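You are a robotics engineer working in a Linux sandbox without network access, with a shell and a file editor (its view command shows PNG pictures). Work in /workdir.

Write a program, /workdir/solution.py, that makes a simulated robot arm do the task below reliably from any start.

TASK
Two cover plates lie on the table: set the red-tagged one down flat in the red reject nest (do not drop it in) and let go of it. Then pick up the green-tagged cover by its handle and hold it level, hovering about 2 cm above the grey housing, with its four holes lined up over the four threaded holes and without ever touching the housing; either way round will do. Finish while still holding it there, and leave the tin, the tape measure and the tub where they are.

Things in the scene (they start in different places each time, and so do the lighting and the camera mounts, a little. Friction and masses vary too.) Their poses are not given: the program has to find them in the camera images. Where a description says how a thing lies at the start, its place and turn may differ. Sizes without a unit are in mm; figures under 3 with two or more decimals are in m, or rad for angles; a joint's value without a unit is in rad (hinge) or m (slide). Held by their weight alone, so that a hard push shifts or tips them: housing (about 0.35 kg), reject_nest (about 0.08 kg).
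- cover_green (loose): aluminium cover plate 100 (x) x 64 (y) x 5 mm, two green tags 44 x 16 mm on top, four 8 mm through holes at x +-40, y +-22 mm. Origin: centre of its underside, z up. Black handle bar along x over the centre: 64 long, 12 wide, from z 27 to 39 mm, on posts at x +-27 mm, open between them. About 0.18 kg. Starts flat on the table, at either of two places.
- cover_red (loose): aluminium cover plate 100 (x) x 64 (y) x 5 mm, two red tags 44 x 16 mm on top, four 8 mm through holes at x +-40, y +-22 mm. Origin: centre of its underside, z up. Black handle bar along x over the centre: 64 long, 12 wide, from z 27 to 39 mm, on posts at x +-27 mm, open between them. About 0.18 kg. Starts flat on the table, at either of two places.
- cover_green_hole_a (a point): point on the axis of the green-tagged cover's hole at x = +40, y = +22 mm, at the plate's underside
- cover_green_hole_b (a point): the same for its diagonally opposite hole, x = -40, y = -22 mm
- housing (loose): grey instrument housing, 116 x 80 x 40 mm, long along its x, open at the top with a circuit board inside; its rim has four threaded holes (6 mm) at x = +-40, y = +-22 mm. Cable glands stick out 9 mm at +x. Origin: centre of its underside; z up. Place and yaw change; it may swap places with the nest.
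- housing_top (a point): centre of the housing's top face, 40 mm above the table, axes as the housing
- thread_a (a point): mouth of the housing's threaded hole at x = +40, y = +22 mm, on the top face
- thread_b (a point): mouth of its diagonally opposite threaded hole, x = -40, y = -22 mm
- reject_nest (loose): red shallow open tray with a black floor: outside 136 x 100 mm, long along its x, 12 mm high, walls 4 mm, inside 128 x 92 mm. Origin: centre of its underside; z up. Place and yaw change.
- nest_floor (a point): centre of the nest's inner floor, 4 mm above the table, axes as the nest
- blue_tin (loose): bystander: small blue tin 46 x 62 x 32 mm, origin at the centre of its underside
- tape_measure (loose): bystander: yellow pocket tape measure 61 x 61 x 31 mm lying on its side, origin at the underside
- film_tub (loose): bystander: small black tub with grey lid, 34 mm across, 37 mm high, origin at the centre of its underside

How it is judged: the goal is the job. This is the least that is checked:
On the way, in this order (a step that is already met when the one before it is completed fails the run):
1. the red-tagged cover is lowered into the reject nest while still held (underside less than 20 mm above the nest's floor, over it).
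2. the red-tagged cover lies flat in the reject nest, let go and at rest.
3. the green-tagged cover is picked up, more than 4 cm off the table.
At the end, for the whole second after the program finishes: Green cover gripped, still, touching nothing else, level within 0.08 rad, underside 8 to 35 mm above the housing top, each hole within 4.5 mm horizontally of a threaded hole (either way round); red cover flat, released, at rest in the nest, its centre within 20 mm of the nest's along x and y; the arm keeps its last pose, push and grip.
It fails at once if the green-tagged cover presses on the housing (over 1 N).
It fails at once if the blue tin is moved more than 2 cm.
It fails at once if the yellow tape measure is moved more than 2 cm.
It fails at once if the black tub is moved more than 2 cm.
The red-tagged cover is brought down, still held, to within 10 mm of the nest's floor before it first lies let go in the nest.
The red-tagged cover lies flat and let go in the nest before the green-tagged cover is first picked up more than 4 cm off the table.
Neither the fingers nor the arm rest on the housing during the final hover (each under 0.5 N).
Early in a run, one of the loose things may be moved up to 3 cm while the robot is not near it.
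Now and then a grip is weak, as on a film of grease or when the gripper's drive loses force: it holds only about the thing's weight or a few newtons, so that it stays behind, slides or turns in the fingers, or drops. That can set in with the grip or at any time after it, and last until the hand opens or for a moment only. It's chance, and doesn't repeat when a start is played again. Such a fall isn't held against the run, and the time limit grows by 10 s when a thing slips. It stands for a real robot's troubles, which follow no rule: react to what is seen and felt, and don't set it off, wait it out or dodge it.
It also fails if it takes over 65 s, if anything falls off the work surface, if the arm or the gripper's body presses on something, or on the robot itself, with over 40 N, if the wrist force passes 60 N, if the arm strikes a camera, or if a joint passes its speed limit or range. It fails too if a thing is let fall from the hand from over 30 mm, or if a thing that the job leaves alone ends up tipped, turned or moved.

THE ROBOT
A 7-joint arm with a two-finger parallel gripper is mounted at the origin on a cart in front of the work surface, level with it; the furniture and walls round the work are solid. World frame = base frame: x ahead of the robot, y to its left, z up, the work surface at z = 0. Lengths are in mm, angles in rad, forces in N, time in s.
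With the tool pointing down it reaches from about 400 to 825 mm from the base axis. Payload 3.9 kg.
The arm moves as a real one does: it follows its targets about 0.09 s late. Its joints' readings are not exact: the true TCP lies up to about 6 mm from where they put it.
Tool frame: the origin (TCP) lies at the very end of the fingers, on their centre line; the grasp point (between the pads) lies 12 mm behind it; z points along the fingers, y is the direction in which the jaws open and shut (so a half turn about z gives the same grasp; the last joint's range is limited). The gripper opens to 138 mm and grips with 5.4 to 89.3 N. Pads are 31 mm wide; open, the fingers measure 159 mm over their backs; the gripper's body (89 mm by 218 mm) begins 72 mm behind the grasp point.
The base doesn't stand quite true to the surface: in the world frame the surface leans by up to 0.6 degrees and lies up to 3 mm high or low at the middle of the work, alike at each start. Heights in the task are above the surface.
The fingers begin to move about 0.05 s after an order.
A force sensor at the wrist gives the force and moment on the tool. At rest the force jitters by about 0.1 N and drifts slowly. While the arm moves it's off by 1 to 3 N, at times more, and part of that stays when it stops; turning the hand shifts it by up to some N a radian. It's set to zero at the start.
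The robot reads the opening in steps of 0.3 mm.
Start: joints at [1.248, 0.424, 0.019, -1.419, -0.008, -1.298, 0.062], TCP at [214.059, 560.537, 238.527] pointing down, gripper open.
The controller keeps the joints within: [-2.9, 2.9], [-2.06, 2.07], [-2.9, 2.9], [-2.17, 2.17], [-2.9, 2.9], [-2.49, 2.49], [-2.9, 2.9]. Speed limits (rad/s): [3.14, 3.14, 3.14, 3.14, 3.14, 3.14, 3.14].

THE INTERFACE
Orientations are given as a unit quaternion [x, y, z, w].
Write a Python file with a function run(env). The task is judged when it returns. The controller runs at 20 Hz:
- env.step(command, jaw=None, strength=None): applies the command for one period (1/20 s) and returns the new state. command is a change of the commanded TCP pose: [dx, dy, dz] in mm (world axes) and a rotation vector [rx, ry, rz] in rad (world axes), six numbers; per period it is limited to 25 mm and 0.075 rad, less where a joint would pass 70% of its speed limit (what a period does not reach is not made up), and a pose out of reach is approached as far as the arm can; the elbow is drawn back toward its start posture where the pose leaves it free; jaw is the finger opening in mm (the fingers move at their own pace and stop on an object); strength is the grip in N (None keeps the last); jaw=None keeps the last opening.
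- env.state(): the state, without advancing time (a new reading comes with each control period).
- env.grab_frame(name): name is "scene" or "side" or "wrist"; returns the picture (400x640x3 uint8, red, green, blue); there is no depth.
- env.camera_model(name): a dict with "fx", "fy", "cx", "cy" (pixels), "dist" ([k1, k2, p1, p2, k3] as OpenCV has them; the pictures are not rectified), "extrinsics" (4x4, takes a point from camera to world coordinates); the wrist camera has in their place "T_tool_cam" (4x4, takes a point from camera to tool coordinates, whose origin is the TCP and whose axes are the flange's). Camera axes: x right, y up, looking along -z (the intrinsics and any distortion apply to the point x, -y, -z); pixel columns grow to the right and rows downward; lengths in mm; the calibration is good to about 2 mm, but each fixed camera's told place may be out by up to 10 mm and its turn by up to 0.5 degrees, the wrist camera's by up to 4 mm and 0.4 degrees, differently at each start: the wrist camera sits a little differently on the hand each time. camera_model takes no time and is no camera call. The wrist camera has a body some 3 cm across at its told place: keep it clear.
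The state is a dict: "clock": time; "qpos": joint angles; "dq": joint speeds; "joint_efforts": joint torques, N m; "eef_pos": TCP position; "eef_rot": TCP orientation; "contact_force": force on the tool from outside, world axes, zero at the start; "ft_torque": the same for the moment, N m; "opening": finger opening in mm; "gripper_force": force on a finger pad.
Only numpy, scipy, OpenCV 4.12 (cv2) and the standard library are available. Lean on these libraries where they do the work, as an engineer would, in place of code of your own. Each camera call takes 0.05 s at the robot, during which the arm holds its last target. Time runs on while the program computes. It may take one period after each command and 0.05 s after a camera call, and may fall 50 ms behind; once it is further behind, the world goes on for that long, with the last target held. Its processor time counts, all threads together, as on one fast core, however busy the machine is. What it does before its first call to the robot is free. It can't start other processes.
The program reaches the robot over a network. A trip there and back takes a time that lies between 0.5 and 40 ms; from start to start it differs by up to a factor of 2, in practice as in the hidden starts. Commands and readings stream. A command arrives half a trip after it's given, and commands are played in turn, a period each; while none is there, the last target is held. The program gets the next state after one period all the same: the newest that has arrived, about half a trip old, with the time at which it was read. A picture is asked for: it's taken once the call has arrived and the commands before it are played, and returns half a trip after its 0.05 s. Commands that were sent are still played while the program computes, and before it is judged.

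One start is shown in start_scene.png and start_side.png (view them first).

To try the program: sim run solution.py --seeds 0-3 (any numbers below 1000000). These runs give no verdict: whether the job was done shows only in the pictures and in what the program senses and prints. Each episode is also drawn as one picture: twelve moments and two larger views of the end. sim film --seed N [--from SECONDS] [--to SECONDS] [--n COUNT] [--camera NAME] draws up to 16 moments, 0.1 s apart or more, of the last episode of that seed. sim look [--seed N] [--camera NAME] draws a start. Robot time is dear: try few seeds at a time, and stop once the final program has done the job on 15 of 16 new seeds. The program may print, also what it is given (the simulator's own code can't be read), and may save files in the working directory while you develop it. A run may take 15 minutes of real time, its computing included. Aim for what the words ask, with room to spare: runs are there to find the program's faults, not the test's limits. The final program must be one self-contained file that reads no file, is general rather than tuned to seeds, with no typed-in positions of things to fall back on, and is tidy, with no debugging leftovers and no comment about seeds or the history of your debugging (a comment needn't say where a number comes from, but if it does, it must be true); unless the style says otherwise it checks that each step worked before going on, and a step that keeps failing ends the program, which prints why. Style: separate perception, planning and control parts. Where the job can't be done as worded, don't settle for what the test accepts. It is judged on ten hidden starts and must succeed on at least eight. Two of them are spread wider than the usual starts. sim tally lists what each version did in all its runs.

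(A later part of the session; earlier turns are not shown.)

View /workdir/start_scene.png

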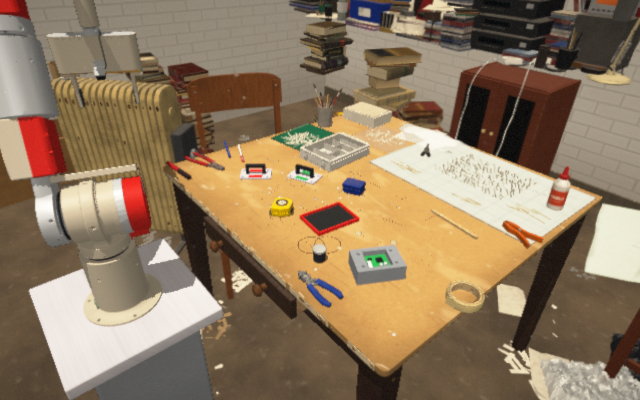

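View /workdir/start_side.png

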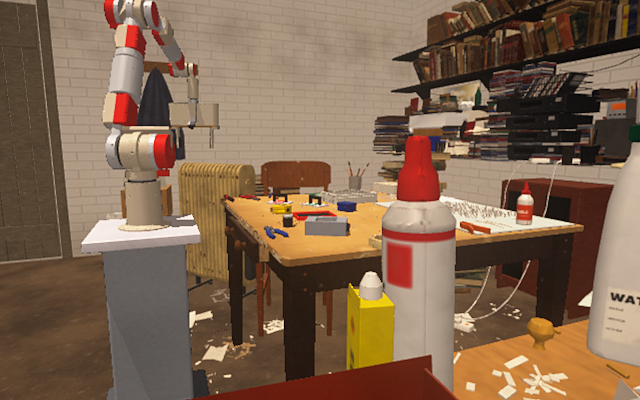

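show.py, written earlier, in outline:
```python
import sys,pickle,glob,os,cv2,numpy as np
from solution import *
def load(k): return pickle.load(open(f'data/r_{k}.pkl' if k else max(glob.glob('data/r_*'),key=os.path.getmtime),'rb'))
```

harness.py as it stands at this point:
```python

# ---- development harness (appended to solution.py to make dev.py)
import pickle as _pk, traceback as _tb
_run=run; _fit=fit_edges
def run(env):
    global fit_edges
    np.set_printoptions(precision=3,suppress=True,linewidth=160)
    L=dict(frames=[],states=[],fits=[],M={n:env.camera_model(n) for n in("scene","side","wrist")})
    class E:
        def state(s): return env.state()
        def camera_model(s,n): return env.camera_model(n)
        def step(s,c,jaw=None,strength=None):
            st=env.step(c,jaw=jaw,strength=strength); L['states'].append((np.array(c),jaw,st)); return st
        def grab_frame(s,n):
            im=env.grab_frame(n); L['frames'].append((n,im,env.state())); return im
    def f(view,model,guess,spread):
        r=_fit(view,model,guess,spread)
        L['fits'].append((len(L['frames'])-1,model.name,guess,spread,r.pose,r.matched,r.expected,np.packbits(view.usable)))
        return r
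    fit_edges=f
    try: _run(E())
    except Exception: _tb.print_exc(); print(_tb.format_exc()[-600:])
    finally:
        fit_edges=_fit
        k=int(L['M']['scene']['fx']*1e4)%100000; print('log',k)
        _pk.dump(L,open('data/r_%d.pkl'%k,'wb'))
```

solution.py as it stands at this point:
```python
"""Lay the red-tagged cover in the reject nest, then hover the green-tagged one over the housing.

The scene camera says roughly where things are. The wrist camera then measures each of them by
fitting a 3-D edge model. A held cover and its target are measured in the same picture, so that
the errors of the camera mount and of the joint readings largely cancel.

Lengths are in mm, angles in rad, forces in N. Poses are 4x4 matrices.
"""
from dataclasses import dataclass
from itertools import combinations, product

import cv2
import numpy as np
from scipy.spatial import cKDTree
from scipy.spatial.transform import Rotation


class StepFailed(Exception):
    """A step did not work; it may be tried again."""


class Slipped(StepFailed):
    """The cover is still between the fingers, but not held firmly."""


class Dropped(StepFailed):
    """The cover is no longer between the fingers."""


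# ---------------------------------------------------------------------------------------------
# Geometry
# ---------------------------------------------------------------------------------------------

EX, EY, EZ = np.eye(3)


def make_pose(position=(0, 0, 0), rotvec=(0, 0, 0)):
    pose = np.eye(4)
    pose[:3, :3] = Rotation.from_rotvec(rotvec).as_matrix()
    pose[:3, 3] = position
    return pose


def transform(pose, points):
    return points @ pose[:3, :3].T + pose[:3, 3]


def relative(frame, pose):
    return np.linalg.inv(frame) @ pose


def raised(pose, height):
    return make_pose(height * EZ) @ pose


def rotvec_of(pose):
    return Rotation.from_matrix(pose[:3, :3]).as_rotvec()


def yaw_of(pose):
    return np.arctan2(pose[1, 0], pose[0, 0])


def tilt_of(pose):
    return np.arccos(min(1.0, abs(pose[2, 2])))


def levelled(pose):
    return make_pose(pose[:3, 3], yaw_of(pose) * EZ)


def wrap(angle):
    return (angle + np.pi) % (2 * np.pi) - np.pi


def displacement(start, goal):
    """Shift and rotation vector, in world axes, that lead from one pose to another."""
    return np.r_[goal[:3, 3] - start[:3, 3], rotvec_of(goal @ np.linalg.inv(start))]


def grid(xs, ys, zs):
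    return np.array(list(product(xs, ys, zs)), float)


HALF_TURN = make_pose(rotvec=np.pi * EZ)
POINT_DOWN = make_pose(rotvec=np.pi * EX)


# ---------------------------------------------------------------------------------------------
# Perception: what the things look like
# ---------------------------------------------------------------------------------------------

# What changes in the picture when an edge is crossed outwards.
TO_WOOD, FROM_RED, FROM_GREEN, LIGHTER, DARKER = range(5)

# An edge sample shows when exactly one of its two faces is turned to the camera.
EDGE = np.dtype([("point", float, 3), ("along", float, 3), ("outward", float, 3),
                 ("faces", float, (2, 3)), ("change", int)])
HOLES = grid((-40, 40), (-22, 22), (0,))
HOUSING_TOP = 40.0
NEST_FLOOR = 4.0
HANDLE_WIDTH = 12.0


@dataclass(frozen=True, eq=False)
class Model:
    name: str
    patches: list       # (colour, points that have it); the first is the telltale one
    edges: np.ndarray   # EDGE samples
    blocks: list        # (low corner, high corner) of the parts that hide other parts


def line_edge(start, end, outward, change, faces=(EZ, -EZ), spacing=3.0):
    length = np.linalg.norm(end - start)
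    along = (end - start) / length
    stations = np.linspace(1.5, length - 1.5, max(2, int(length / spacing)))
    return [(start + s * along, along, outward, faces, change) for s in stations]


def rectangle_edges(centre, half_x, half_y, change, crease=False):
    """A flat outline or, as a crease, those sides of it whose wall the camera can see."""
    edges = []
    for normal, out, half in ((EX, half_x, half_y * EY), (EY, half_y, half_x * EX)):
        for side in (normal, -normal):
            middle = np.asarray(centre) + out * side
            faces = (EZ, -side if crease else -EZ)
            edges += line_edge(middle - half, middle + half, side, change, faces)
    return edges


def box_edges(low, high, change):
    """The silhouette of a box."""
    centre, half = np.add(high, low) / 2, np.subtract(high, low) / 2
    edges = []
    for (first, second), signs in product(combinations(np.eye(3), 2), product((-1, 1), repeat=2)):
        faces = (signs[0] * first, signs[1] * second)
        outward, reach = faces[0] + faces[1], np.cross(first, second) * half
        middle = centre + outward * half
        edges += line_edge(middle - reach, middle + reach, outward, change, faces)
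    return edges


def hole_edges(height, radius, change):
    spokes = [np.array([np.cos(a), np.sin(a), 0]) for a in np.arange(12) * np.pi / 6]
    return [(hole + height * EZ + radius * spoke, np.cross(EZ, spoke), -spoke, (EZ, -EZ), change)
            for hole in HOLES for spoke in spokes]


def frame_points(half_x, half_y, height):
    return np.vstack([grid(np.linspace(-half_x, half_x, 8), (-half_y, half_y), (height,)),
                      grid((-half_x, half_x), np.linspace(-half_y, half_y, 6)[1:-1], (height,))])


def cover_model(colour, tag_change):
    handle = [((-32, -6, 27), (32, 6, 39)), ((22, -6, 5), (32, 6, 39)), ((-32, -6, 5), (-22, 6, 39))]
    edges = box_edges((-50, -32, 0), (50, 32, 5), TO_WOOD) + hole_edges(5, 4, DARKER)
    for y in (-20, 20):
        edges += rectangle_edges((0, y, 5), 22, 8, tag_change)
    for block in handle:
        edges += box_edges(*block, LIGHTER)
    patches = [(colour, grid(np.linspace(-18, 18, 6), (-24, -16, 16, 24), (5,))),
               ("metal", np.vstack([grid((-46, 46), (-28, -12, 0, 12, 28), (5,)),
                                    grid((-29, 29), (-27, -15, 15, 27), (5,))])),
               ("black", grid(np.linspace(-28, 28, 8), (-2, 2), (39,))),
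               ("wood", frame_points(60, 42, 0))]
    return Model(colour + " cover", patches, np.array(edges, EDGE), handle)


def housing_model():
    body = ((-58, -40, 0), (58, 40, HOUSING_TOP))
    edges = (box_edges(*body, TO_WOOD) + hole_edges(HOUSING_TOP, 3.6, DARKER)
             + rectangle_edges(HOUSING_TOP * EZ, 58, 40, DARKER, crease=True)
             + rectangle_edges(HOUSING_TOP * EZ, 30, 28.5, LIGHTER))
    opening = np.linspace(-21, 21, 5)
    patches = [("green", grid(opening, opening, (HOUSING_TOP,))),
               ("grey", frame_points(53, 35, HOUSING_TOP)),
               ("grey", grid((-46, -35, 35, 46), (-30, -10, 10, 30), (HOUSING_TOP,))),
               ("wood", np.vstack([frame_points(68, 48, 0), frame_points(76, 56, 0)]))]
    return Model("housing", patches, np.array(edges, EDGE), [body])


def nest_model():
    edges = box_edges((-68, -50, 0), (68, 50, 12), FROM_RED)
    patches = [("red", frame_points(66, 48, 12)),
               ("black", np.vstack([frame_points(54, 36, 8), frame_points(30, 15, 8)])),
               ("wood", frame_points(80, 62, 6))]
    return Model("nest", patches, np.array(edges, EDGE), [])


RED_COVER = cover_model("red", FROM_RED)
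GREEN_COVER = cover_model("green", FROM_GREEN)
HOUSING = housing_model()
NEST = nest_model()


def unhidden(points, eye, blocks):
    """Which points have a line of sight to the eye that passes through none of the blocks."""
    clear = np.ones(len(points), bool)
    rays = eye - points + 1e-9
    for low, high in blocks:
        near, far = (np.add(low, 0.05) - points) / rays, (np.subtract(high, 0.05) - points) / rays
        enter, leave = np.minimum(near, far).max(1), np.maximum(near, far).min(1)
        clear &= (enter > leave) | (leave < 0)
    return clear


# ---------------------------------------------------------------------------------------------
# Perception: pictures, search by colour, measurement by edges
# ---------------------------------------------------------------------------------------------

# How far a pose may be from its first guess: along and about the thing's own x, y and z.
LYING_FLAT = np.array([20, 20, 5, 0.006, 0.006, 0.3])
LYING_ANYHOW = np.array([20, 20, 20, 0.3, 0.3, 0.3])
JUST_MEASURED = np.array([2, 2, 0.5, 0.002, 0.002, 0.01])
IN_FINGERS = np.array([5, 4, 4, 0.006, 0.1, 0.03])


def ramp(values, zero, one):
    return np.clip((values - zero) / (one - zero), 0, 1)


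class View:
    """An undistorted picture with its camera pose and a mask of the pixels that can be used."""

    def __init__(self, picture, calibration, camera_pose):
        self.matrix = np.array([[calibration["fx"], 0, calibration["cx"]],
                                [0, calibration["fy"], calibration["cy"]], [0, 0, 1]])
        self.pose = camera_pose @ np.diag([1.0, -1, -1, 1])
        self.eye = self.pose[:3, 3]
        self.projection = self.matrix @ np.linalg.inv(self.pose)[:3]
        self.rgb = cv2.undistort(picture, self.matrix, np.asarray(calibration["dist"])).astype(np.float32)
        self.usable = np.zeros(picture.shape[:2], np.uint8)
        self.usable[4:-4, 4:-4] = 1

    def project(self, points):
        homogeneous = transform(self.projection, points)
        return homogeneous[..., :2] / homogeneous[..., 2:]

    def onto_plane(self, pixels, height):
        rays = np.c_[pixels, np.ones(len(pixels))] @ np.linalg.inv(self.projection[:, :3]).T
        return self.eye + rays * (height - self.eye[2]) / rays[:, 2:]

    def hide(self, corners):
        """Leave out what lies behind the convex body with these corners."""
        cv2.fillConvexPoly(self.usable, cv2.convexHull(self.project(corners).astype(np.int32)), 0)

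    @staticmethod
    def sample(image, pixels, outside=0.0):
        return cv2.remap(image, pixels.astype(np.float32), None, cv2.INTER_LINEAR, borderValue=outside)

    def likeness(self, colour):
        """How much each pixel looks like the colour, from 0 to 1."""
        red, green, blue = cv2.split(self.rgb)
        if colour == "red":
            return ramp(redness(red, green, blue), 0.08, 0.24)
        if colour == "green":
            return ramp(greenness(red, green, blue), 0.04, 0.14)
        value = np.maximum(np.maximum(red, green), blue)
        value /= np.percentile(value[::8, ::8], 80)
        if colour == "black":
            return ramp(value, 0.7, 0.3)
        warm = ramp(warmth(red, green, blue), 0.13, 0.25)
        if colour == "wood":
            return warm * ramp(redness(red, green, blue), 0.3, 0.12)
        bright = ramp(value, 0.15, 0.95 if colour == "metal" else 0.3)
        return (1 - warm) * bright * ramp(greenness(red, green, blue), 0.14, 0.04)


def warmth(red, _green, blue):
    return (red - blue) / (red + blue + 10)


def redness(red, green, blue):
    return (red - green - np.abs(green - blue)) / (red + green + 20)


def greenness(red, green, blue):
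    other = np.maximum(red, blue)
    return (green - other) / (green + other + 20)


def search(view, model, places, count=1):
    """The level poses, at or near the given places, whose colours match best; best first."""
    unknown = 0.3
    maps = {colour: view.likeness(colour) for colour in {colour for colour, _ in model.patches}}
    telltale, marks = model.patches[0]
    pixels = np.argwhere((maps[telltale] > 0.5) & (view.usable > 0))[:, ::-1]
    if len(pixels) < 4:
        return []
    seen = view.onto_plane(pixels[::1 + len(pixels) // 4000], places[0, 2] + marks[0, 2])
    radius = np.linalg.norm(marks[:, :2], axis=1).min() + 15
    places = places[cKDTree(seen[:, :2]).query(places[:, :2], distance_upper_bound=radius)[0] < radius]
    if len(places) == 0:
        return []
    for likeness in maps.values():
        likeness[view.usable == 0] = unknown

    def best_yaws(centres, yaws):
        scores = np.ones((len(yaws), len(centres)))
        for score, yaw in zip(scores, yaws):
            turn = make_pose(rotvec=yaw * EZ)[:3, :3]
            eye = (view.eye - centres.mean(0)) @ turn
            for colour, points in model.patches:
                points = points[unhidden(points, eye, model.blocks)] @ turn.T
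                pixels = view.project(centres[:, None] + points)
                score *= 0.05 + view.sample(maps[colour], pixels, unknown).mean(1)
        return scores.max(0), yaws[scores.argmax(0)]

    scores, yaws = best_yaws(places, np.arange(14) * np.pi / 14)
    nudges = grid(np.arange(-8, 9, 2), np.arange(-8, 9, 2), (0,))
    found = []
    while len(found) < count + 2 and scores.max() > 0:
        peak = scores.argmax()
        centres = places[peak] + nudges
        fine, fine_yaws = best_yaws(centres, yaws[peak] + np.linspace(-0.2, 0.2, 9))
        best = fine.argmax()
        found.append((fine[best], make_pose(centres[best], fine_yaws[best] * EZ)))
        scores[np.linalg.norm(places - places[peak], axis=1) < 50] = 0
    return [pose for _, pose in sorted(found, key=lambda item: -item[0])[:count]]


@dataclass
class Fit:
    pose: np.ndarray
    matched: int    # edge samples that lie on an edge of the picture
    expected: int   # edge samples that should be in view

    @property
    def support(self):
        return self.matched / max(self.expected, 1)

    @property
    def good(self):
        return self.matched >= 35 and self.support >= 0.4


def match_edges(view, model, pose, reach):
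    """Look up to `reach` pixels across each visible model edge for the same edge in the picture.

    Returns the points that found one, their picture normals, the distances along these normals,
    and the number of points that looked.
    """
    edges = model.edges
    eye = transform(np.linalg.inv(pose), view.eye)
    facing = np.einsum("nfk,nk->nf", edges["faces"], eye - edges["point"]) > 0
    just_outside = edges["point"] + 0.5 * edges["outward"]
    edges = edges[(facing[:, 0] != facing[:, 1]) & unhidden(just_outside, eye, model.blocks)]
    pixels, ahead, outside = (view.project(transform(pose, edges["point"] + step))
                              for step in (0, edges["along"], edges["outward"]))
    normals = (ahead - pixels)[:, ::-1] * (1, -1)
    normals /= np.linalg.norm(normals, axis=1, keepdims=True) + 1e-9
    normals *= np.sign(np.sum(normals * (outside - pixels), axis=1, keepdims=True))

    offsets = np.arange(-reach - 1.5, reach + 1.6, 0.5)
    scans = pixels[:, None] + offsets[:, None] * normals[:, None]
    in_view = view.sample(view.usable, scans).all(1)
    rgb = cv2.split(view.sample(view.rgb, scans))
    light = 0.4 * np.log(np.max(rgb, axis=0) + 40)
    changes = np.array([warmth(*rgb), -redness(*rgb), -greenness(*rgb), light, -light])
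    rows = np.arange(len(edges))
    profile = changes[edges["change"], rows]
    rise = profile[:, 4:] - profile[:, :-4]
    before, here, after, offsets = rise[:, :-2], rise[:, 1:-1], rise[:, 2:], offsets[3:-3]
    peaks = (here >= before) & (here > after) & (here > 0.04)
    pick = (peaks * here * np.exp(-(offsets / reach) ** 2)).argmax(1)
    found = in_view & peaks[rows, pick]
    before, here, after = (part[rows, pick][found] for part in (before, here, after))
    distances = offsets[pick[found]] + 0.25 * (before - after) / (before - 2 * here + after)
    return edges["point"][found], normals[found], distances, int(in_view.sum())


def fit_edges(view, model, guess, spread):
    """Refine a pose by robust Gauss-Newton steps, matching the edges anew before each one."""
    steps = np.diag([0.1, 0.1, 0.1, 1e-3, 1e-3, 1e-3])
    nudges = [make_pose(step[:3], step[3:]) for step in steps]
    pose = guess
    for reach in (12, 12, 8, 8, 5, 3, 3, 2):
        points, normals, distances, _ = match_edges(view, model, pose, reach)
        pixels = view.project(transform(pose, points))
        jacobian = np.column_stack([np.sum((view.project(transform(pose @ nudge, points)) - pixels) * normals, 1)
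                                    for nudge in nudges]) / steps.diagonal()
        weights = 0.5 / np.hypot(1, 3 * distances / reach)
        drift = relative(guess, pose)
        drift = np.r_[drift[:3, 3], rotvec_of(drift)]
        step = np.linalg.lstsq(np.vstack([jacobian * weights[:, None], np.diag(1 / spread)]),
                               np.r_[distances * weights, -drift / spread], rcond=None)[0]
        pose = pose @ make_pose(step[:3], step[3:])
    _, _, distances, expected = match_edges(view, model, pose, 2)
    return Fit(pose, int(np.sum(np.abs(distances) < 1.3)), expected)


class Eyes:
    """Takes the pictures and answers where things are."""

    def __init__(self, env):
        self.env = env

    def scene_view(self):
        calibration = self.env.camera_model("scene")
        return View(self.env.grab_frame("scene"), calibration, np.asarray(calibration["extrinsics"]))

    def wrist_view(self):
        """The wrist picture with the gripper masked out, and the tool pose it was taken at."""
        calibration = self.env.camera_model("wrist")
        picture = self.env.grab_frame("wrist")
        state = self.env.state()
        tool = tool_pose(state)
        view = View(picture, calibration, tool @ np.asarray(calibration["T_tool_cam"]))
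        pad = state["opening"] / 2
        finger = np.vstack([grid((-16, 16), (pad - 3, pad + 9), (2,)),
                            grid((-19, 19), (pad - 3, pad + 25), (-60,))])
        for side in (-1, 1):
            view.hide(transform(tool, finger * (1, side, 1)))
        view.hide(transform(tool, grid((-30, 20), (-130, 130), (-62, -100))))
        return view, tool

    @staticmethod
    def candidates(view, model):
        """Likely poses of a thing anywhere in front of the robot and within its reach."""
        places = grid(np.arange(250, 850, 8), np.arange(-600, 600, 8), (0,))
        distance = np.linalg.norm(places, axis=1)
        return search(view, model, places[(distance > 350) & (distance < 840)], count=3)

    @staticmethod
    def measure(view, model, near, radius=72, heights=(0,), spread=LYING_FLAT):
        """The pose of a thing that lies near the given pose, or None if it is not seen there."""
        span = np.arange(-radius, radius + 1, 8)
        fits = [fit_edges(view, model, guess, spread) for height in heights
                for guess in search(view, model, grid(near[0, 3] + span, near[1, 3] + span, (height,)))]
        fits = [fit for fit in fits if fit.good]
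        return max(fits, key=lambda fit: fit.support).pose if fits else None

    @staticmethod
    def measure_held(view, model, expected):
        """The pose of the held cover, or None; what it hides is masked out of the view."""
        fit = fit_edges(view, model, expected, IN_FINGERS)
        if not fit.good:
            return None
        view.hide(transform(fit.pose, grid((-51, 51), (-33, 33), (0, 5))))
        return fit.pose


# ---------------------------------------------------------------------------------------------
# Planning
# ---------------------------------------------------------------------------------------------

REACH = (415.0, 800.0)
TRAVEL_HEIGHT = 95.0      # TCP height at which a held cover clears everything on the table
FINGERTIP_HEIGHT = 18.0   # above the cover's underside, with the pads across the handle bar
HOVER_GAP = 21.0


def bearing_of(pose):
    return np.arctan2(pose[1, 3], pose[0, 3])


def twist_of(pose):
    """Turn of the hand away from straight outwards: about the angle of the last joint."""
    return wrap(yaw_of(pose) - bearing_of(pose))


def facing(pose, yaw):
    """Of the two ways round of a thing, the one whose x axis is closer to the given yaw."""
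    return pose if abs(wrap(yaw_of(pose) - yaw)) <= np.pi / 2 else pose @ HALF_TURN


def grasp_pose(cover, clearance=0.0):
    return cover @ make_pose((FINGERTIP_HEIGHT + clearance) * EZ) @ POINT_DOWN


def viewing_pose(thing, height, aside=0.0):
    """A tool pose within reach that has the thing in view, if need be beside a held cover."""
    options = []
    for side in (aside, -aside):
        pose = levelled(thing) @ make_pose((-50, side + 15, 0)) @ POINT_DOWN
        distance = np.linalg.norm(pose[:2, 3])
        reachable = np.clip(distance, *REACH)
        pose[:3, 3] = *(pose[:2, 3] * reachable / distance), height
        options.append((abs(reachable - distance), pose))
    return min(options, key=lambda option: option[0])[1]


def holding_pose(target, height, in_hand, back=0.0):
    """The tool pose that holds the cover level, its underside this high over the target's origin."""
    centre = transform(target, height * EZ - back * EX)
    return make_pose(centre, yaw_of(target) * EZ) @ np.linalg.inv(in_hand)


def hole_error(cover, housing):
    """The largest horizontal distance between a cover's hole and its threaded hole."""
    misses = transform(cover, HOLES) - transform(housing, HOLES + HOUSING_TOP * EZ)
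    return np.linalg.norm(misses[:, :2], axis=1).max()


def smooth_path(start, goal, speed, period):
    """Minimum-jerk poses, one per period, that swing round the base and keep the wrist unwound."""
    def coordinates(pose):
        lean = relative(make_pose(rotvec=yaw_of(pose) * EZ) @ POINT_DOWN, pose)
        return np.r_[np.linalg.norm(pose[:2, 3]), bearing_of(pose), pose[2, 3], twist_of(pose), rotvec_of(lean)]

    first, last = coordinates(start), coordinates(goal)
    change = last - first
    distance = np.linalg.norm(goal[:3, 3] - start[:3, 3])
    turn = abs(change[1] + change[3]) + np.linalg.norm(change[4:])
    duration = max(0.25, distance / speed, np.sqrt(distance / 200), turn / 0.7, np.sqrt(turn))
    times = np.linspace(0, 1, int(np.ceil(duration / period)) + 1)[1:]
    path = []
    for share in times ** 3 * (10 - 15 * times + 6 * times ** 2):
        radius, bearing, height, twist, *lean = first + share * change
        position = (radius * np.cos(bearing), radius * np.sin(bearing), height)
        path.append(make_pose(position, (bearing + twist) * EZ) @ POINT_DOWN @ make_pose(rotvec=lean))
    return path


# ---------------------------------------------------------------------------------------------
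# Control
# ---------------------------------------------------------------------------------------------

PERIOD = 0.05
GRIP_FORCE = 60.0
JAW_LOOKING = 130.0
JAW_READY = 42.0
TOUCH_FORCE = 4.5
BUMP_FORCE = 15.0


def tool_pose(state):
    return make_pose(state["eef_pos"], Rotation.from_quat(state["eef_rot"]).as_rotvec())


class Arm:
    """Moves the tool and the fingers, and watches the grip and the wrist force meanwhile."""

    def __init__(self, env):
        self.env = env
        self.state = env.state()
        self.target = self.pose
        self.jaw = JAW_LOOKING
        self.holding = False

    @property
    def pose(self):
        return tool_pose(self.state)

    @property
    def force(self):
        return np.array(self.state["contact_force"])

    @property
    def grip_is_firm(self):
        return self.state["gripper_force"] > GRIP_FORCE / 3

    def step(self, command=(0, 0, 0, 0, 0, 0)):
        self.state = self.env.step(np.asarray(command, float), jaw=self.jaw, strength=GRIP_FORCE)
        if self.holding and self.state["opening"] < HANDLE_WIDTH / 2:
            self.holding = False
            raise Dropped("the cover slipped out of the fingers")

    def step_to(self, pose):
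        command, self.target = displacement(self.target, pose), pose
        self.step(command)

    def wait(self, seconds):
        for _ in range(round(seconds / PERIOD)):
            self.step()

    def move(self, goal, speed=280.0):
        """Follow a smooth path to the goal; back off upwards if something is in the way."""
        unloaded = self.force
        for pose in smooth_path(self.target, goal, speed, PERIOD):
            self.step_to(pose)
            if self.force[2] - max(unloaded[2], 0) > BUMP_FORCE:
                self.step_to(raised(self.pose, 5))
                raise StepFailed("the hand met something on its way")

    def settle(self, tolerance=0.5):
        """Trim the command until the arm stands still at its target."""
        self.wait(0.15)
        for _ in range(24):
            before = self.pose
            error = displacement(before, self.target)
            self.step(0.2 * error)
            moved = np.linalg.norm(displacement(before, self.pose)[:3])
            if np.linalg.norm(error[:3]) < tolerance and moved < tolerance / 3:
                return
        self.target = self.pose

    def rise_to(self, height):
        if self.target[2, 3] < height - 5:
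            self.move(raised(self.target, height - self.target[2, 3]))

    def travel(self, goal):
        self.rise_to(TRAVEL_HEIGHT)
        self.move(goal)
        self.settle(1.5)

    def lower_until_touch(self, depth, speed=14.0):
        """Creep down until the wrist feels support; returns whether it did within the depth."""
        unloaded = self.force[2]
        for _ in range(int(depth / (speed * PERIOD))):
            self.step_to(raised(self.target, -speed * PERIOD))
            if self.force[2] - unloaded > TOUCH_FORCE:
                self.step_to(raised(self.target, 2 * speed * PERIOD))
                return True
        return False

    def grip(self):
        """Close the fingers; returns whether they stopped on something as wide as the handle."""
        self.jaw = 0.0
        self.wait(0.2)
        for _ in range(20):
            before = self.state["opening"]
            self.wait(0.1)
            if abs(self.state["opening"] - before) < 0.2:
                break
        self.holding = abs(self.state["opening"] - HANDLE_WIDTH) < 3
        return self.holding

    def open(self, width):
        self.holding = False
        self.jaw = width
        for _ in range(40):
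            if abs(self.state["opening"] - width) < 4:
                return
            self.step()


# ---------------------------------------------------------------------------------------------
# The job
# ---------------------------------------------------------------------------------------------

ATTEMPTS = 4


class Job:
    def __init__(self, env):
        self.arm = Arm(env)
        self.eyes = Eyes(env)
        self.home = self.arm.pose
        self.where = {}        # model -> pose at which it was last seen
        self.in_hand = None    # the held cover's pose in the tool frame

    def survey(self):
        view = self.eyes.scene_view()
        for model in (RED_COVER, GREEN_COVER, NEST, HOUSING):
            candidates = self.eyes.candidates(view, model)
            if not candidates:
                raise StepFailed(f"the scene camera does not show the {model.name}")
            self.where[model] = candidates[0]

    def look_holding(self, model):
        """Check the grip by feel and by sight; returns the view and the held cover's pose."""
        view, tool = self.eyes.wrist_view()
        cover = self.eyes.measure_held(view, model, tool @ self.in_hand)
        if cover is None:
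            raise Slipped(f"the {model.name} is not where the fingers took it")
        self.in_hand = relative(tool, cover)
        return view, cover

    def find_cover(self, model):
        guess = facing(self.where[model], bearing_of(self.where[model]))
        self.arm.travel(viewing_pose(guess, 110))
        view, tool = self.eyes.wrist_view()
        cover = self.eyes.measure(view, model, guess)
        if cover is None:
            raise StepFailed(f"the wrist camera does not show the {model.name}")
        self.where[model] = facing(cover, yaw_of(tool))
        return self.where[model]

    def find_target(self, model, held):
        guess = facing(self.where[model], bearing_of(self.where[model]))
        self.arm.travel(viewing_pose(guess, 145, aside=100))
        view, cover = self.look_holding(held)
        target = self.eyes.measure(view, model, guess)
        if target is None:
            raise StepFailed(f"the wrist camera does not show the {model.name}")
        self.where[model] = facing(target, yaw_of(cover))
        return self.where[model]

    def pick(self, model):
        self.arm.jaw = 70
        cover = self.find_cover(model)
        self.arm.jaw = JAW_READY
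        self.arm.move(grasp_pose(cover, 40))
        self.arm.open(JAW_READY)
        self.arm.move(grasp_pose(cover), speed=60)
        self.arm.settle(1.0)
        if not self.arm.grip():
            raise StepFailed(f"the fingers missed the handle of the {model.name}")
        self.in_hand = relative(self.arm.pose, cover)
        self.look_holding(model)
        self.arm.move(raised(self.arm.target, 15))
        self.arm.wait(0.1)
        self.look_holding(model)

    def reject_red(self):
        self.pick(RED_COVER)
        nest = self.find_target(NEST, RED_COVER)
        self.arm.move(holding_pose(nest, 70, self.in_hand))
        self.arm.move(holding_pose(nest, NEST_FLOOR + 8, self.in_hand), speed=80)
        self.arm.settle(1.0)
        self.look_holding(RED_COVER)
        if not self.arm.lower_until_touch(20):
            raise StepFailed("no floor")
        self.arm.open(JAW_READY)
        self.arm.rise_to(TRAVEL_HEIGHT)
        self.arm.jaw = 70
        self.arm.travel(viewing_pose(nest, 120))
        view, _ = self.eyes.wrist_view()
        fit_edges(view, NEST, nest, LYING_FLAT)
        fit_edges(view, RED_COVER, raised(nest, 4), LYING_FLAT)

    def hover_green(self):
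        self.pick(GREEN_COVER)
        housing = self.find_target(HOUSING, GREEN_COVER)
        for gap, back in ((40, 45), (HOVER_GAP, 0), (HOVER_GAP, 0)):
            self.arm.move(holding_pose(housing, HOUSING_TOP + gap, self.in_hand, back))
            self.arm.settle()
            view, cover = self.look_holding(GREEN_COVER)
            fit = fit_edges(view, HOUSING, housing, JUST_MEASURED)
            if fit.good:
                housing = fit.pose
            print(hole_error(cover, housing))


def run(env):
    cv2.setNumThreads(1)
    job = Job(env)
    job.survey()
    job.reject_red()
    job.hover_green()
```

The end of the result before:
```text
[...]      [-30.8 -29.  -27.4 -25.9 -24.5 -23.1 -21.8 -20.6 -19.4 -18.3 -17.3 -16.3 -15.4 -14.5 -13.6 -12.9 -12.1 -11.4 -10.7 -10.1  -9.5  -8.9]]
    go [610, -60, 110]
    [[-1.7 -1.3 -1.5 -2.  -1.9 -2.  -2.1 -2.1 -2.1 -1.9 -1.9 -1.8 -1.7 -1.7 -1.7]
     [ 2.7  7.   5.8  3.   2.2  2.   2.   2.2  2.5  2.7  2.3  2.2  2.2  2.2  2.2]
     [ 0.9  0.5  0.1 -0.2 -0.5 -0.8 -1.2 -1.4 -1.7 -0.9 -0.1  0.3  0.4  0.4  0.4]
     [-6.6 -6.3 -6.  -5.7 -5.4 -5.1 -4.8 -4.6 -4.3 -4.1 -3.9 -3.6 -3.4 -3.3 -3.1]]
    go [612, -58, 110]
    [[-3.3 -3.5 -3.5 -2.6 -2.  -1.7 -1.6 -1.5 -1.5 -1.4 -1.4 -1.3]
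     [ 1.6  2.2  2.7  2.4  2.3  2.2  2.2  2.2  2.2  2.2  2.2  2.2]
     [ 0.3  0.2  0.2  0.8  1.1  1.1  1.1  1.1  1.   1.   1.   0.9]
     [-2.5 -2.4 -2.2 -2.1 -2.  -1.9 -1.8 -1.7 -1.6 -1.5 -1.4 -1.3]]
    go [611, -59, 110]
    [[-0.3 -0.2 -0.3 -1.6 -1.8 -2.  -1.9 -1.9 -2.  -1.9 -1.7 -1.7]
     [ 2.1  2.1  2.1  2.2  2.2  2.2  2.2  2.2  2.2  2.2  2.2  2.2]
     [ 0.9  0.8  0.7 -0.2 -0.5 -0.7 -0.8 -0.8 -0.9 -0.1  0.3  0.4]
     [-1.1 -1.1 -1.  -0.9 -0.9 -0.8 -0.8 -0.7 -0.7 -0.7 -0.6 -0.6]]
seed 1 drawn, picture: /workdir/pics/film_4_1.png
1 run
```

```bash
cd /workdir; python3 - <<'E'
s=open('solution.py').read()
a=s.index("    offsets = np.arange(-reach - 1.5");b=s.index("def fit_edges")
s=s[:a]+'''    offsets = np.arange(-reach - 2, reach + 2.1, 0.5)
    scans = pixels[:, None] + offsets[:, None] * normals[:, None]
    in_view = view.sample(view.usable, scans).all(1)
    colours = view.sample(view.rgb, scans)
    rgb = cv2.split(colours)
    light = 0.4 * np.log(colours.max(2) + 40)
    changes = np.array([warmth(*rgb), -redness(*rgb), -greenness(*rgb), light, -light])
    profile = changes[edges["change"], np.arange(len(edges))]
    rise = profile[:, 5:-1] - profile[:, 1:-5]
    before, here, after, offsets = rise[:, :-2], rise[:, 1:-1], rise[:, 2:], offsets[4:-4]
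    peaks = (here >= before) & (here > after) & (here > 0.04)
    found = np.flatnonzero(in_view & peaks.any(1))
    pick = (peaks * here * np.exp(-(offsets / reach) ** 2)).argmax(1)[found]

    # To a fraction of a pixel: how much of a 4-pixel window has the colour of its outer end.
    window = colours[found[:, None], pick[:, None] + np.arange(9)] ** GAMMA
    window -= window[:, :1]
    share = np.einsum("nsc,nc->ns", window, window[:, -1])
    share = np.clip(share / (share[:, -1:] + 1e-6), 0, 1)
    distances = offsets[pick] + 4.5 * (0.5 - share.mean(1))
    return edges["point"][found], normals[found], distances, int(in_view.sum())


GAMMA=1
'''+s[b:]
s=s.replace("grid((-16, 16), (pad - 3, pad + 9), (2,))","grid((-15, 15), (pad - 2, pad + 13), (0,))").replace("grid((-19, 19), (pad - 3, pad + 25), (-60,))","grid((-17, 17), (pad - 2, pad + 14), (-80,))").replace("grid((-30, 20), (-130, 130), (-62, -100))","grid((-30, 18), (-130, 130), (-78, -82))")
s=s.replace("((22, -6, 5), (32, 6, 39)), ((-32, -6, 5), (-22, 6, 39))]","((23, -5, 5), (31, 5, 28)), ((-31, -5, 5), (-23, 5, 28))]")
s=s.replace("    edges = box_edges((-50, -32, 0), (50, 32, 5), TO_WOOD) + hole_edges(5, 4, DARKER)","    edges = (box_edges((-50, -32, 0), (50, 32, 5), TO_WOOD) + hole_edges(5, 4, DARKER)\n             + rectangle_edges(5 * EZ, 50, 32, DARKER))")
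open('solution.py','w').write(s)
E
cat > cal.py <<'E'
from show import *
import solution as S
L=load(97443)
class Env:
    def __init__(s,L,i):s.L=L;s.i=i
    def camera_model(s,n):return s.L['M'][n]
    def grab_frame(s,n):return s.L['frames'][s.i][1]
    def state(s):return s.L['frames'][s.i][2]
if __name__=='__main__':
  for S.GAMMA in(1,2.2):
    print(S.GAMMA)
    for i,name,g,sp,p,ma,ex,us in L['fits']:
        if 'cover' not in name:continue
        v,tool=Eyes(Env(L,i)).wrist_view();m=MOD[name]
        if sp[4]==.1:g=tool@POINT_DOWN@make_pose((0,0,-18))
        f=fit_edges(v,m,g,sp);r=relative(tool@POINT_DOWN,f.pose)
        P,n,d,_=match_edges(v,m,f.pose,3);A=abs(P)
        G=dict(bar=A[:,2]>26.9,postx=(A[:,2]<6)&(A[:,1]<4.9)&(A[:,0]>30)&(A[:,0]<33),posty=(A[:,2]>6)&(A[:,2]<26.9),tag=(A[:,0]<23)&(A[:,1]>11)&(A[:,1]<29),hole=np.hypot(A[:,0]-40,A[:,1]-22)<5,side=A[:,1]>31.9,end=A[:,0]>49.9)
        print(i,f.matched,f.expected,r[:3,3].round(1),rotvec_of(r),' '.join(f"{k} {np.median(d[q]):.2f}" for k,q in G.items() if q.any()))
E
python3 cal.py
```

```text
1
1 346 415 [  46.   -37.2 -106.6] [ 0.001 -0.004 -3.055] bar -0.62 postx 1.07 posty 0.54 tag -0.51 hole -0.85 side 0.12 end 0.02
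2 165 234 [ -0.7  -1.  -17.8] [0.001 0.016 0.002] bar -1.64 postx 1.30 posty 1.05 tag -0.52 hole -1.73 side 0.10 end -0.28
3 168 234 [ -0.6  -1.  -17.7] [0.001 0.017 0.001] bar -1.61 postx 1.18 posty 0.94 tag -0.55 hole -1.99 side 0.10 end -0.32
4 152 236 [ -0.4  -0.8 -18. ] [0.001 0.008 0.001] bar -1.60 postx 1.22 posty 0.88 tag -0.46 hole -0.56 side 0.10 end 0.01
5 134 237 [  0.3  -0.9 -17.4] [0.001 0.016 0.002] bar -0.51 postx -0.05 posty 0.36 tag -0.70 hole 0.33 side 0.15 end 0.25
6 271 398 [  46.5  -13.4 -114.6] [0.002 0.001 0.002] bar -0.96 tag -0.59 hole -0.13 side 0.42 end 0.22
7 341 397 [  22.2  -21.7 -106.2] [ 0.001 -0.002 -0.001] bar -0.68 postx 0.50 posty 0.43 tag -0.50 hole -0.82 side 0.20 end 0.04
8 200 239 [  0.9  -0.9 -18.3] [ 0.001 -0.003  0.004] bar -1.32 postx 1.44 posty 0.87 tag -0.37 hole -1.28 side 0.09 end -0.39
9 203 239 [  0.9  -0.9 -18. ] [0.001 0.006 0.003] bar -1.17 postx 1.28 posty 0.82 tag -0.31 hole -1.15 side 0.07 end -0.31
10 163 239 [  0.8  -0.9 -18.6] [ 0.001  0.016 -0.001] bar -0.96 postx 1.09 posty 1.06 tag -0.38 hole -1.49 side 0.03 end 0.00
11 142 242 [  1.4  -0.9 -18.2] [ 0.001  0.026 -0.002] bar -0.94 postx 0.00 posty 0.54 tag -0.42 hole -0.12 side 0.10 end 0.23
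12 142 240 [  1.2  -0.9 -18.5] [0.001 0.03  0.   ] bar -0.88 postx 0.13 posty 0.49 tag -0.43 hole -0.20 side 0.09 end -0.01
13 142 242 [  1.3  -0.9 -18.5] [0.001 0.025 0.   ] bar -0.89 postx 0.09 posty 0.61 tag -0.42 hole -0.19 side 0.08 end 0.02
2.2
1 337 415 [  45.9  -37.3 -107.4] [ 0.    -0.002 -3.055] bar -0.26 postx 1.68 posty 1.10 tag -0.08 hole -1.23 side 0.03 end 0.03
2 156 234 [ -0.9  -1.  -18.2] [0.002 0.025 0.001] bar -0.99 postx 1.63 posty 1.35 tag -0.01 hole -2.04 side 0.02 end -0.27
3 162 234 [ -0.8  -1.  -18.1] [0.001 0.026 0.002] bar -0.60 postx 1.55 posty 1.34 tag 0.04 hole -2.24 side 0.02 end -0.23
4 151 235 [ -0.6  -0.8 -18.1] [0.001 0.02  0.002] bar -1.04 postx 1.64 posty 1.25 tag 0.01 hole -0.93 side 0.03 end -0.09
5 147 238 [ -0.1  -0.8 -17.9] [0.001 0.028 0.002] bar -0.01 postx 0.37 posty 0.83 tag -0.11 hole -0.12 side -0.07 end 0.18
6 284 398 [  46.4  -13.3 -115.6] [0.004 0.001 0.002] bar -0.45 tag -0.14 hole -0.55 side 0.19 end 0.17
7 338 397 [  22.   -21.7 -107. ] [ 0.003 -0.001 -0.001] bar -0.19 postx 1.04 posty 0.89 tag -0.04 hole -1.06 side 0.10 end -0.03
8 192 239 [  0.7  -0.8 -18.6] [0.001 0.003 0.003] bar -1.04 postx 1.95 posty 1.39 tag 0.14 hole -1.50 side 0.00 end -0.38
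9 198 239 [  0.7  -0.8 -18.4] [0.001 0.012 0.003] bar 0.05 postx 1.86 posty 1.32 tag 0.16 hole -1.10 side 0.01 end -0.29
10 153 239 [  0.7  -0.9 -18.6] [0.001 0.022 0.001] bar -0.54 postx 1.55 posty 1.48 tag -0.01 hole -1.90 side 0.01 end -0.19
11 149 242 [  1.2  -0.9 -18.1] [ 0.001  0.035 -0.   ] bar -0.09 postx 0.56 posty 1.00 tag -0.05 hole -0.33 side 0.01 end -0.04
12 147 240 [  1.1  -0.9 -18.2] [0.001 0.04  0.001] bar -0.08 postx 0.57 posty 0.91 tag -0.09 hole -0.34 side -0.00 end -0.10
13 147 240 [  1.2  -0.9 -18.2] [0.001 0.035 0.   ] bar -0.48 postx 0.56 posty 1.01 tag -0.07 hole -0.34 side -0.02 end -0.04
```

```bash
cd /workdir; python3 - <<'E'
s=open('solution.py').read()
def rep(a,b):
    global s
    assert a in s,a
    s=s.replace(a,b)
def between(a,b,new):
    global s
    i=s.index(a);j=s.index(b,i) if b else len(s)
    s=s[:i]+new+s[j:]
rep("GAMMA=1\n","")
rep("IN_FINGERS = np.array([5, 4, 4, 0.006, 0.1, 0.03])\n","IN_FINGERS = np.array([5, 4, 6, 0.006, 0.1, 0.03])\n\nGAMMA = 2.2\n")
rep("[20, 20, 5, 0.006, 0.006, 0.3]","[20, 20, 5, 0.01, 0.01, 0.3]")
rep("((23, -5, 5), (31, 5, 28)), ((-31, -5, 5), (-23, 5, 28))]","((22, -6, 5), (32, 6, 28)), ((-32, -6, 5), (-22, 6, 28))]")
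rep("hole_edges(5, 4, DARKER)","hole_edges(5, 4.4, DARKER)")
rep("self.support >= 0.4","self.support >= 0.35")
between("    @staticmethod\n    def measure(","# ----",'''    @staticmethod
    def measure(view, model, near, fallen=False):
        """The pose of a thing that lies near the given pose, or None if it is not seen there.

        A fallen thing is sought more widely, and may lean or lie on top of something else.
        """
        radius, heights, spread = (160, (0, 20, 40), LYING_ANYHOW) if fallen else (80, (0,), LYING_FLAT)
        span = np.arange(-radius, radius + 1, 8)
        fits = [fit_edges(view, model, guess, spread) for height in heights
                for guess in search(view, model, grid(near[0, 3] + span, near[1, 3] + span, (height,)))]
        best = max(fits, key=lambda fit: fit.matched, default=None)
        if best and fallen:
            best = fit_edges(view, model, best.pose, spread)
        return best.pose if best and best.good else None

    @staticmethod
    def measure_held(view, model, expected):
        """The pose of the held cover, or None; what it hides is masked out of the view."""
        best = fit_edges(view, model, expected, IN_FINGERS)
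        if best.support < 0.5:
            slips = [make_pose((-30 * pitch, 0, -sunk), pitch * EY) for sunk in (4, 14) for pitch in (-0.3, 0, 0.3)]
            best = max([best] + [fit_edges(view, model, expected @ slip, IN_FINGERS) for slip in slips],
                       key=lambda fit: fit.support)
        if not best.good:
            return None
        view.hide(transform(best.pose, grid((-50.5, 50.5), (-32.5, 32.5), (0, 5))))
        return best.pose


''')
between("REACH = ","def bearing_of",'''REACH = (415.0, 800.0)
TRAVEL_HEIGHT = 105.0     # TCP height at which a held cover clears the things on the table
VIEW_HEIGHT = 125.0
SEARCH_HEIGHT = 190.0
FINGERTIP_HEIGHT = 18.0   # above the cover's underside, with the pads across the handle bar
HOVER_GAP = 21.0


''')
rep("make_pose((-50, side + 15, 0))","make_pose((-45, side + 15, 0))")
rep('''def smooth_path''','''def lies_in_nest(cover, nest):
    corners = transform(relative(nest, cover), grid((-50, 50), (-32, 32), (0,)))
    return bool(np.all(np.abs(corners - NEST_FLOOR * EZ) < (65, 47, 7)))


def has_slipped(taken, now):
    """Whether a cover's pose in the hand has changed by more than the camera's scatter."""
    change = relative(taken, now)
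    return np.linalg.norm(change[:3, 3]) > 2.5 or tilt_of(change) > 0.06


def smooth_path''')
rep("max(0.25, distance / speed, np.sqrt(distance / 200), turn / 0.7, np.sqrt(turn))","max(0.25, distance / speed, np.sqrt(distance / 130), turn / 0.7, np.sqrt(turn))")
between("    def step_to","    def lower_until",'''    def step_to(self, pose):
        command, self.target = displacement(self.target, pose), pose
        self.step(command)

    def wait(self, seconds):
        for _ in range(round(seconds / PERIOD)):
            self.step()

    def move(self, goal, speed=260.0):
        """Follow a smooth path to the goal; back off upwards if something is in the way."""
        unloaded = max(self.force[2], 0)
        for pose in smooth_path(self.target, goal, speed, PERIOD):
            self.step_to(pose)
            if self.force[2] - unloaded > BUMP_FORCE:
                self.step_to(raised(self.pose, 5))
                raise StepFailed("the hand met something on its way")

    def settle(self, at_least=0.7):
        """Wait until the arm stands still, and reckon the next move from where it stopped.

        The joints creep through their friction for a while after a move. Correcting them
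        during that time sets the arm swinging.
        """
        self.wait(at_least - 0.15)
        for _ in range(6):
            before = self.pose
            self.wait(0.15)
            if np.linalg.norm(displacement(before, self.pose)[:3]) < 0.5:
                break
        self.target = self.pose

    def rise(self):
        if self.target[2, 3] < TRAVEL_HEIGHT - 5:
            self.move(raised(self.target, TRAVEL_HEIGHT - self.target[2, 3]))

    def travel(self, goal):
        self.rise()
        self.move(goal)
        self.settle()

''')
rep('''        self.target = self.pose
        self.jaw = JAW_LOOKING''','''        self.target = self.pose
        self.jaw = JAW_LOOKING''')
rep("JAW_LOOKING = 130.0","JAW_LOOKING = 100.0")
between("ATTEMPTS = 4",None,'''ATTEMPTS = 4
ALIGN_ROUNDS = 7


class Job:
    def __init__(self, env):
        self.arm = Arm(env)
        self.eyes = Eyes(env)
        self.home = self.arm.pose   # here the arm is out of the scene camera's way
        self.where = {}             # thing -> where it is believed to be
        self.free_spot = {}         # cover -> where it first lay on the table
        self.fallen = False         # the cover in work may not be lying flat on the table
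        self.taken = None           # the held cover's pose in the tool frame when it was gripped
        self.in_hand = None         # the same, as last seen

    def say(self, text):
        print(f"[{self.arm.state['clock']:5.1f} s] {text}")

    def survey(self):
        view = self.eyes.scene_view()
        for model in (RED_COVER, GREEN_COVER, NEST, HOUSING):
            for pose in self.eyes.candidates(view, model)[:1]:
                self.where[model] = pose

    def guesses(self, model):
        """Places to look for a thing: where it was, then where a new scene picture suggests."""
        if model in self.where:
            yield self.where.pop(model)
        self.say(f"looking for the {model.name} again with the scene camera")
        self.arm.travel(self.home)
        yield from self.eyes.candidates(self.eyes.scene_view(), model)

    def find(self, model, held=None):
        """Measure a thing with the wrist camera, looking past the held cover if there is one."""
        fallen = self.fallen and held is None
        for guess in self.guesses(model):
            guess = facing(guess, bearing_of(guess))
            for height in (SEARCH_HEIGHT, VIEW_HEIGHT) if fallen else (VIEW_HEIGHT, SEARCH_HEIGHT):
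                self.arm.travel(viewing_pose(guess, height, aside=105 if held else 0))
                view, _ = self.look_holding(held) if held else self.eyes.wrist_view()
                pose = self.eyes.measure(view, model, guess, fallen)
                if pose is not None:
                    self.where[model] = facing(pose, bearing_of(pose) + twist_of(guess) / 4)
                    return self.where[model]
        raise StepFailed(f"the cameras do not show the {model.name}")

    def look_holding(self, model):
        """Measure the held cover; returns the wrist view and the cover's pose."""
        view, tool = self.eyes.wrist_view()
        cover = self.eyes.measure_held(view, model, tool @ self.in_hand)
        if cover is None:
            self.in_hand = None
            raise Slipped(f"the {model.name} is not where the fingers took it")
        self.in_hand = relative(tool, cover)
        return view, cover

    def check_grip(self):
        if not self.arm.grip_is_firm:
            raise Slipped("the grip has lost its force")
        if has_slipped(self.taken, self.in_hand):
            raise Slipped("the cover has moved in the fingers")

    def pick(self, model):
        """Grip a cover by its handle and check that it comes along."""
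        self.arm.jaw = JAW_LOOKING
        cover = self.find(model)
        if tilt_of(cover) > 0.7:
            raise StepFailed(f"the {model.name} leans too far to be gripped")
        self.free_spot.setdefault(model, cover)
        self.arm.jaw = JAW_READY
        if self.fallen:
            self.arm.move(grasp_pose(cover, 85))
        self.arm.move(grasp_pose(cover, 45))
        self.arm.open(JAW_READY)
        self.arm.move(grasp_pose(cover), speed=55)
        self.arm.wait(0.3)
        if not self.arm.grip():
            raise StepFailed(f"the fingers missed the handle of the {model.name}")
        self.taken = self.in_hand = relative(grasp_pose(cover), cover)
        try:
            self.look_holding(model)
            self.taken = self.in_hand
            self.arm.move(raised(self.arm.target, 12))
            self.arm.wait(0.15)
            self.look_holding(model)
            self.check_grip()
        except Slipped:
            self.set_down(model, cover)
            raise
        self.fallen = False

    def set_down(self, model, spot):
        """Lower the held cover onto a spot below it, and let go once it is supported."""
        gap, in_hand = (40, self.taken) if self.in_hand is None else (7, self.in_hand)
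        self.arm.move(raised(spot, gap) @ np.linalg.inv(in_hand), speed=70)
        self.arm.wait(0.3)
        if not self.arm.lower_until_touch(gap + 11):
            # A weak grip slides before the wrist feels anything, so the camera has to tell.
            self.in_hand = in_hand
            _, cover = self.look_holding(model)
            if not has_slipped(in_hand, self.in_hand) or cover[2, 3] > spot[2, 3] + 8:
                raise StepFailed(f"the {model.name} found no support")
        self.arm.open(JAW_READY)
        self.where[model] = spot

    def carry_over(self, spot):
        self.arm.rise()
        self.arm.move(holding_pose(spot, TRAVEL_HEIGHT - FINGERTIP_HEIGHT, self.taken))

    def reject_red(self):
        if not self.arm.holding:
            self.pick(RED_COVER)
        nest = self.find(NEST, held=RED_COVER)
        self.carry_over(nest)
        self.set_down(RED_COVER, raised(levelled(nest), NEST_FLOOR))

        self.arm.rise()
        self.arm.jaw = JAW_LOOKING
        self.arm.move(viewing_pose(nest, VIEW_HEIGHT))
        self.arm.wait(0.2)
        view, _ = self.eyes.wrist_view()
        cover, nest = (self.eyes.measure(view, model, nest) for model in (RED_COVER, NEST))
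        if cover is None or nest is None or not lies_in_nest(cover, nest):
            self.fallen = True
            raise StepFailed("the red cover is not seen lying flat in the nest")
        self.say("the red cover lies in the nest, {:.1f} mm off centre".format(
            np.linalg.norm(relative(nest, cover)[:2, 3])))

    def sight_housing(self):
        """Measure the held green cover and the housing under it in one picture."""
        view, cover = self.look_holding(GREEN_COVER)
        self.check_grip()
        fit = fit_edges(view, HOUSING, self.where[HOUSING], JUST_MEASURED)
        if not fit.good:
            raise StepFailed("the housing is not seen under the green cover")
        self.where[HOUSING] = fit.pose
        return cover, fit.pose

    def hover_green(self):
        if not self.arm.holding:
            self.pick(GREEN_COVER)
        housing = self.find(HOUSING, held=GREEN_COVER)
        self.check_grip()

        # From a little way back, two of the threaded holes still show beyond the cover.
        self.arm.move(holding_pose(housing, HOUSING_TOP + 2 * HOVER_GAP, self.in_hand, back=25), speed=120)
        self.arm.settle()
        _, housing = self.sight_housing()

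        for tolerance in np.linspace(1.0, 2.5, ALIGN_ROUNDS):
            self.arm.move(holding_pose(housing, HOUSING_TOP + HOVER_GAP, self.in_hand), speed=40)
            self.arm.settle(1.0)
            cover, housing = self.sight_housing()
            error, gap = hole_error(cover, housing), cover[2, 3] - housing[2, 3] - HOUSING_TOP
            if error < tolerance and abs(gap - HOVER_GAP) < 4 and tilt_of(cover) < 0.03:
                self.say(f"the green cover hovers {gap:.0f} mm over the housing, its holes {error:.1f} mm off")
                return
        raise StepFailed("the holes do not line up")

    def recover(self, model, failure):
        """Get back to a state from which a step can start again."""
        if isinstance(failure, Dropped):
            self.where[model] = self.arm.pose @ POINT_DOWN
        elif isinstance(failure, Slipped) and self.arm.holding:
            self.carry_over(self.free_spot[model])
            self.set_down(model, self.free_spot[model])
        if not self.arm.holding:
            self.fallen |= not isinstance(failure, Slipped)
            self.arm.open(JAW_READY)
        self.arm.rise()

    def carry_out(self, step, model):
        """Do a step, recovering and trying again when it fails; returns whether it was done."""
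        failure = None
        for _ in range(ATTEMPTS):
            try:
                if failure:
                    self.recover(model, failure)
                step()
                return True
            except StepFailed as error:
                failure = error
                self.say(str(failure))
        self.say(f"giving up on the {model.name} after {ATTEMPTS} attempts: {failure}")
        return False


def run(env):
    cv2.setNumThreads(1)
    job = Job(env)
    job.survey()
    if job.carry_out(job.reject_red, RED_COVER):
        job.carry_out(job.hover_green, GREEN_COVER)
''')
open('solution.py','w').write(s)
h=open('harness.py').read()
h=h.replace("    try: _run(E())\n","""    try:
        e=E();_run(e)
        H=[f for f in L['fits'] if f[1]=='housing'][-1][4];C=[f for f in L['fits'] if f[1]=='green cover'][-1][4]
        ih=relative(tool_pose(env.state()),C);P=[];t0=env.state()['clock']
        while env.state()['clock']<t0+1: env.grab_frame('side');P.append(env.state()['eef_pos'])
        v,t=Eyes(e).wrist_view();c=Eyes.measure_held(v,GREEN_COVER,t@ih);h=fit_edges(v,HOUSING,H,JUST_MEASURED).pose
        print('after 1 s: err %.1f'%hole_error(c,h),'drift',np.ptp(P,axis=0),'min support',{n:round(min(f[5]/max(f[6],1) for f in L['fits'] if f[1]==n),2) for n in {f[1] for f in L['fits']}})
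        e.grab_frame('scene');e.grab_frame('side')
""").replace("_tb.print_exc(); ","")
open('harness.py','w').write(h)
E
sed -i 's/in(1,2.2)/in(2.2,)/' cal.py; python3 cal.py; cat solution.py harness.py > dev.py; sim run dev.py --seeds 1-4
```

```text
2.2
1 366 429 [  45.9  -37.4 -107.5] [ 0.    -0.002 -3.055] bar -0.25 postx 0.14 posty -0.66 tag -0.09 hole -0.62 side 0.04 end 0.05
2 174 241 [ -0.8  -1.  -18.4] [0.002 0.014 0.002] bar -1.04 postx -0.08 posty -0.79 tag 0.11 hole -2.61 side 0.03 end -0.15
3 175 241 [ -0.8  -1.  -18.3] [0.002 0.016 0.002] bar -1.13 postx -0.28 posty -0.79 tag 0.05 hole -1.84 side 0.01 end -0.20
4 166 241 [ -0.6  -0.8 -18.3] [0.002 0.009 0.001] bar -1.00 postx -0.26 posty -0.87 tag 0.10 hole -0.06 side -0.01 end 0.03
5 149 243 [ -0.1  -0.8 -18.1] [0.001 0.011 0.003] bar -0.58 postx -1.20 posty -1.12 tag -0.10 hole 0.42 side -0.08 end 0.56
6 313 437 [  46.3  -13.4 -115.8] [0.004 0.001 0.002] bar -0.23 postx -0.39 posty -1.25 tag -0.09 hole 0.07 side 0.24 end 0.20
7 374 425 [  21.9  -21.7 -107.1] [ 0.003 -0.002 -0.001] bar -0.10 postx -0.44 posty -0.53 tag -0.03 hole -0.56 side 0.13 end -0.01
8 218 245 [  0.7  -0.8 -18.7] [0.002 0.001 0.003] bar -1.01 postx -0.11 posty -0.89 tag 0.13 hole -0.68 side 0.03 end -0.43
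9 214 245 [  0.8  -0.9 -18.7] [0.002 0.001 0.003] bar -1.18 postx -0.29 posty -0.87 tag 0.28 hole -0.95 side -0.00 end -0.11
10 176 244 [  0.7  -0.9 -18.7] [0.002 0.015 0.001] bar -0.91 postx -0.31 posty -0.90 tag 0.03 hole -1.13 side 0.01 end -0.18
11 151 246 [  1.1  -0.9 -18.2] [0.001 0.03  0.   ] bar -0.51 postx -1.13 posty -0.25 tag -0.07 hole 0.25 side 0.00 end 0.27
12 149 246 [  1.   -0.9 -18.3] [0.001 0.032 0.001] bar -0.50 postx -1.01 posty -1.00 tag -0.10 hole 0.22 side 0.00 end 0.27
13 149 246 [  1.1  -0.9 -18.3] [0.001 0.027 0.001] bar -0.51 postx -1.05 posty -0.28 tag -0.03 hole 0.24 side 0.01 end 0.26
seed 1: ran (33.52 s, 0.7 s of it while the program computed)
  peaks (forces smoothed over 0.04 s; joint_speed as a share of its limit): {'wrist_N': 7.52, 'joint_speed': 0.35}
  printed:
    [ 14.6 s] the red cover lies in the nest, 1.4 mm off centre
    [ 31.0 s] the green cover hovers 22 mm over the housing, its holes 0.5 mm off
    after 1 s: err 0.5 drift [0.817 0.376 0.597] min support {'nest': 0.9, 'housing': 0.89, 'green cover': 0.62, 'red cover': 0.68}
    log 97443
seed 2: ran (47.73 s, 1.16 s of it while the program computed)
  peaks (forces smoothed over 0.04 s; joint_speed as a share of its limit): {'wrist_N': 7.98, 'joint_speed': 0.31}
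  printed:
    [ 15.9 s] the red cover is not seen lying flat in the nest
    [ 29.6 s] the red cover lies in the nest, 0.8 mm off centre
    [ 45.2 s] the green cover hovers 22 mm over the housing, its holes 0.7 mm off
    after 1 s: err 0.6 drift [0.052 0.036 0.042] min support {'red cover': 0.16, 'green cover': 0.58, 'housing': 0.75, 'nest': 0.95}
    log 97443
seed 3: ran (57.87 s, 1.87 s of it while the program computed)
  peaks (forces smoothed over 0.04 s; joint_speed as a share of its limit): {'wrist_N': 11.7, 'joint_speed': 0.38}
  printed:
    [ 16.2 s] the red cover is not seen lying flat in the nest
    [ 29.7 s] the red cover is not seen lying flat in the nest
    [ 43.2 s] the red cover is not seen lying flat in the nest
    [ 56.3 s] the red cover is not seen lying flat in the nest
    [ 56.3 s] giving up on the red cover after 4 attempts: the red cover is not seen lying flat in the nest
    Traceback (most recent call last):
      File "/workdir/dev.py", line 880, in run
        H=[f for f in L['fits'] if f[1]=='housing'][-1][4];C=[f for f in L['fits'] if f[1]=='green cover'][-1][4]
          ~~~~~~~~~~~~~~~~~~~~~~~~~~~~~~~~~~~~~~~~~^^^^
    IndexError: list index out of range
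    
    log 97443
seed 4: ran (50.33 s, 1.14 s of it while the program computed)
  peaks (forces smoothed over 0.04 s; joint_speed as a share of its limit): {'wrist_N': 7.42, 'joint_speed': 0.39}
  printed:
    [ 15.9 s] the red cover is not seen lying flat in the nest
    [ 29.5 s] the red cover lies in the nest, 1.3 mm off centre
    [ 47.8 s] the green cover hovers 22 mm over the housing, its holes 0.1 mm off
    after 1 s: err 0.0 drift [0.188 0.082 0.68 ] min support {'housing': 0.87, 'red cover': 0.3, 'green cover': 0.64, 'nest': 0.9}
    log 97443
seed 1 drawn, picture: /workdir/pics/film_8_1.png
seed 2 drawn, picture: /workdir/pics/film_8_2.png
seed 3 drawn, picture: /workdir/pics/film_8_3.png
seed 4 drawn, picture: /workdir/pics/film_8_4.png
4 run
```

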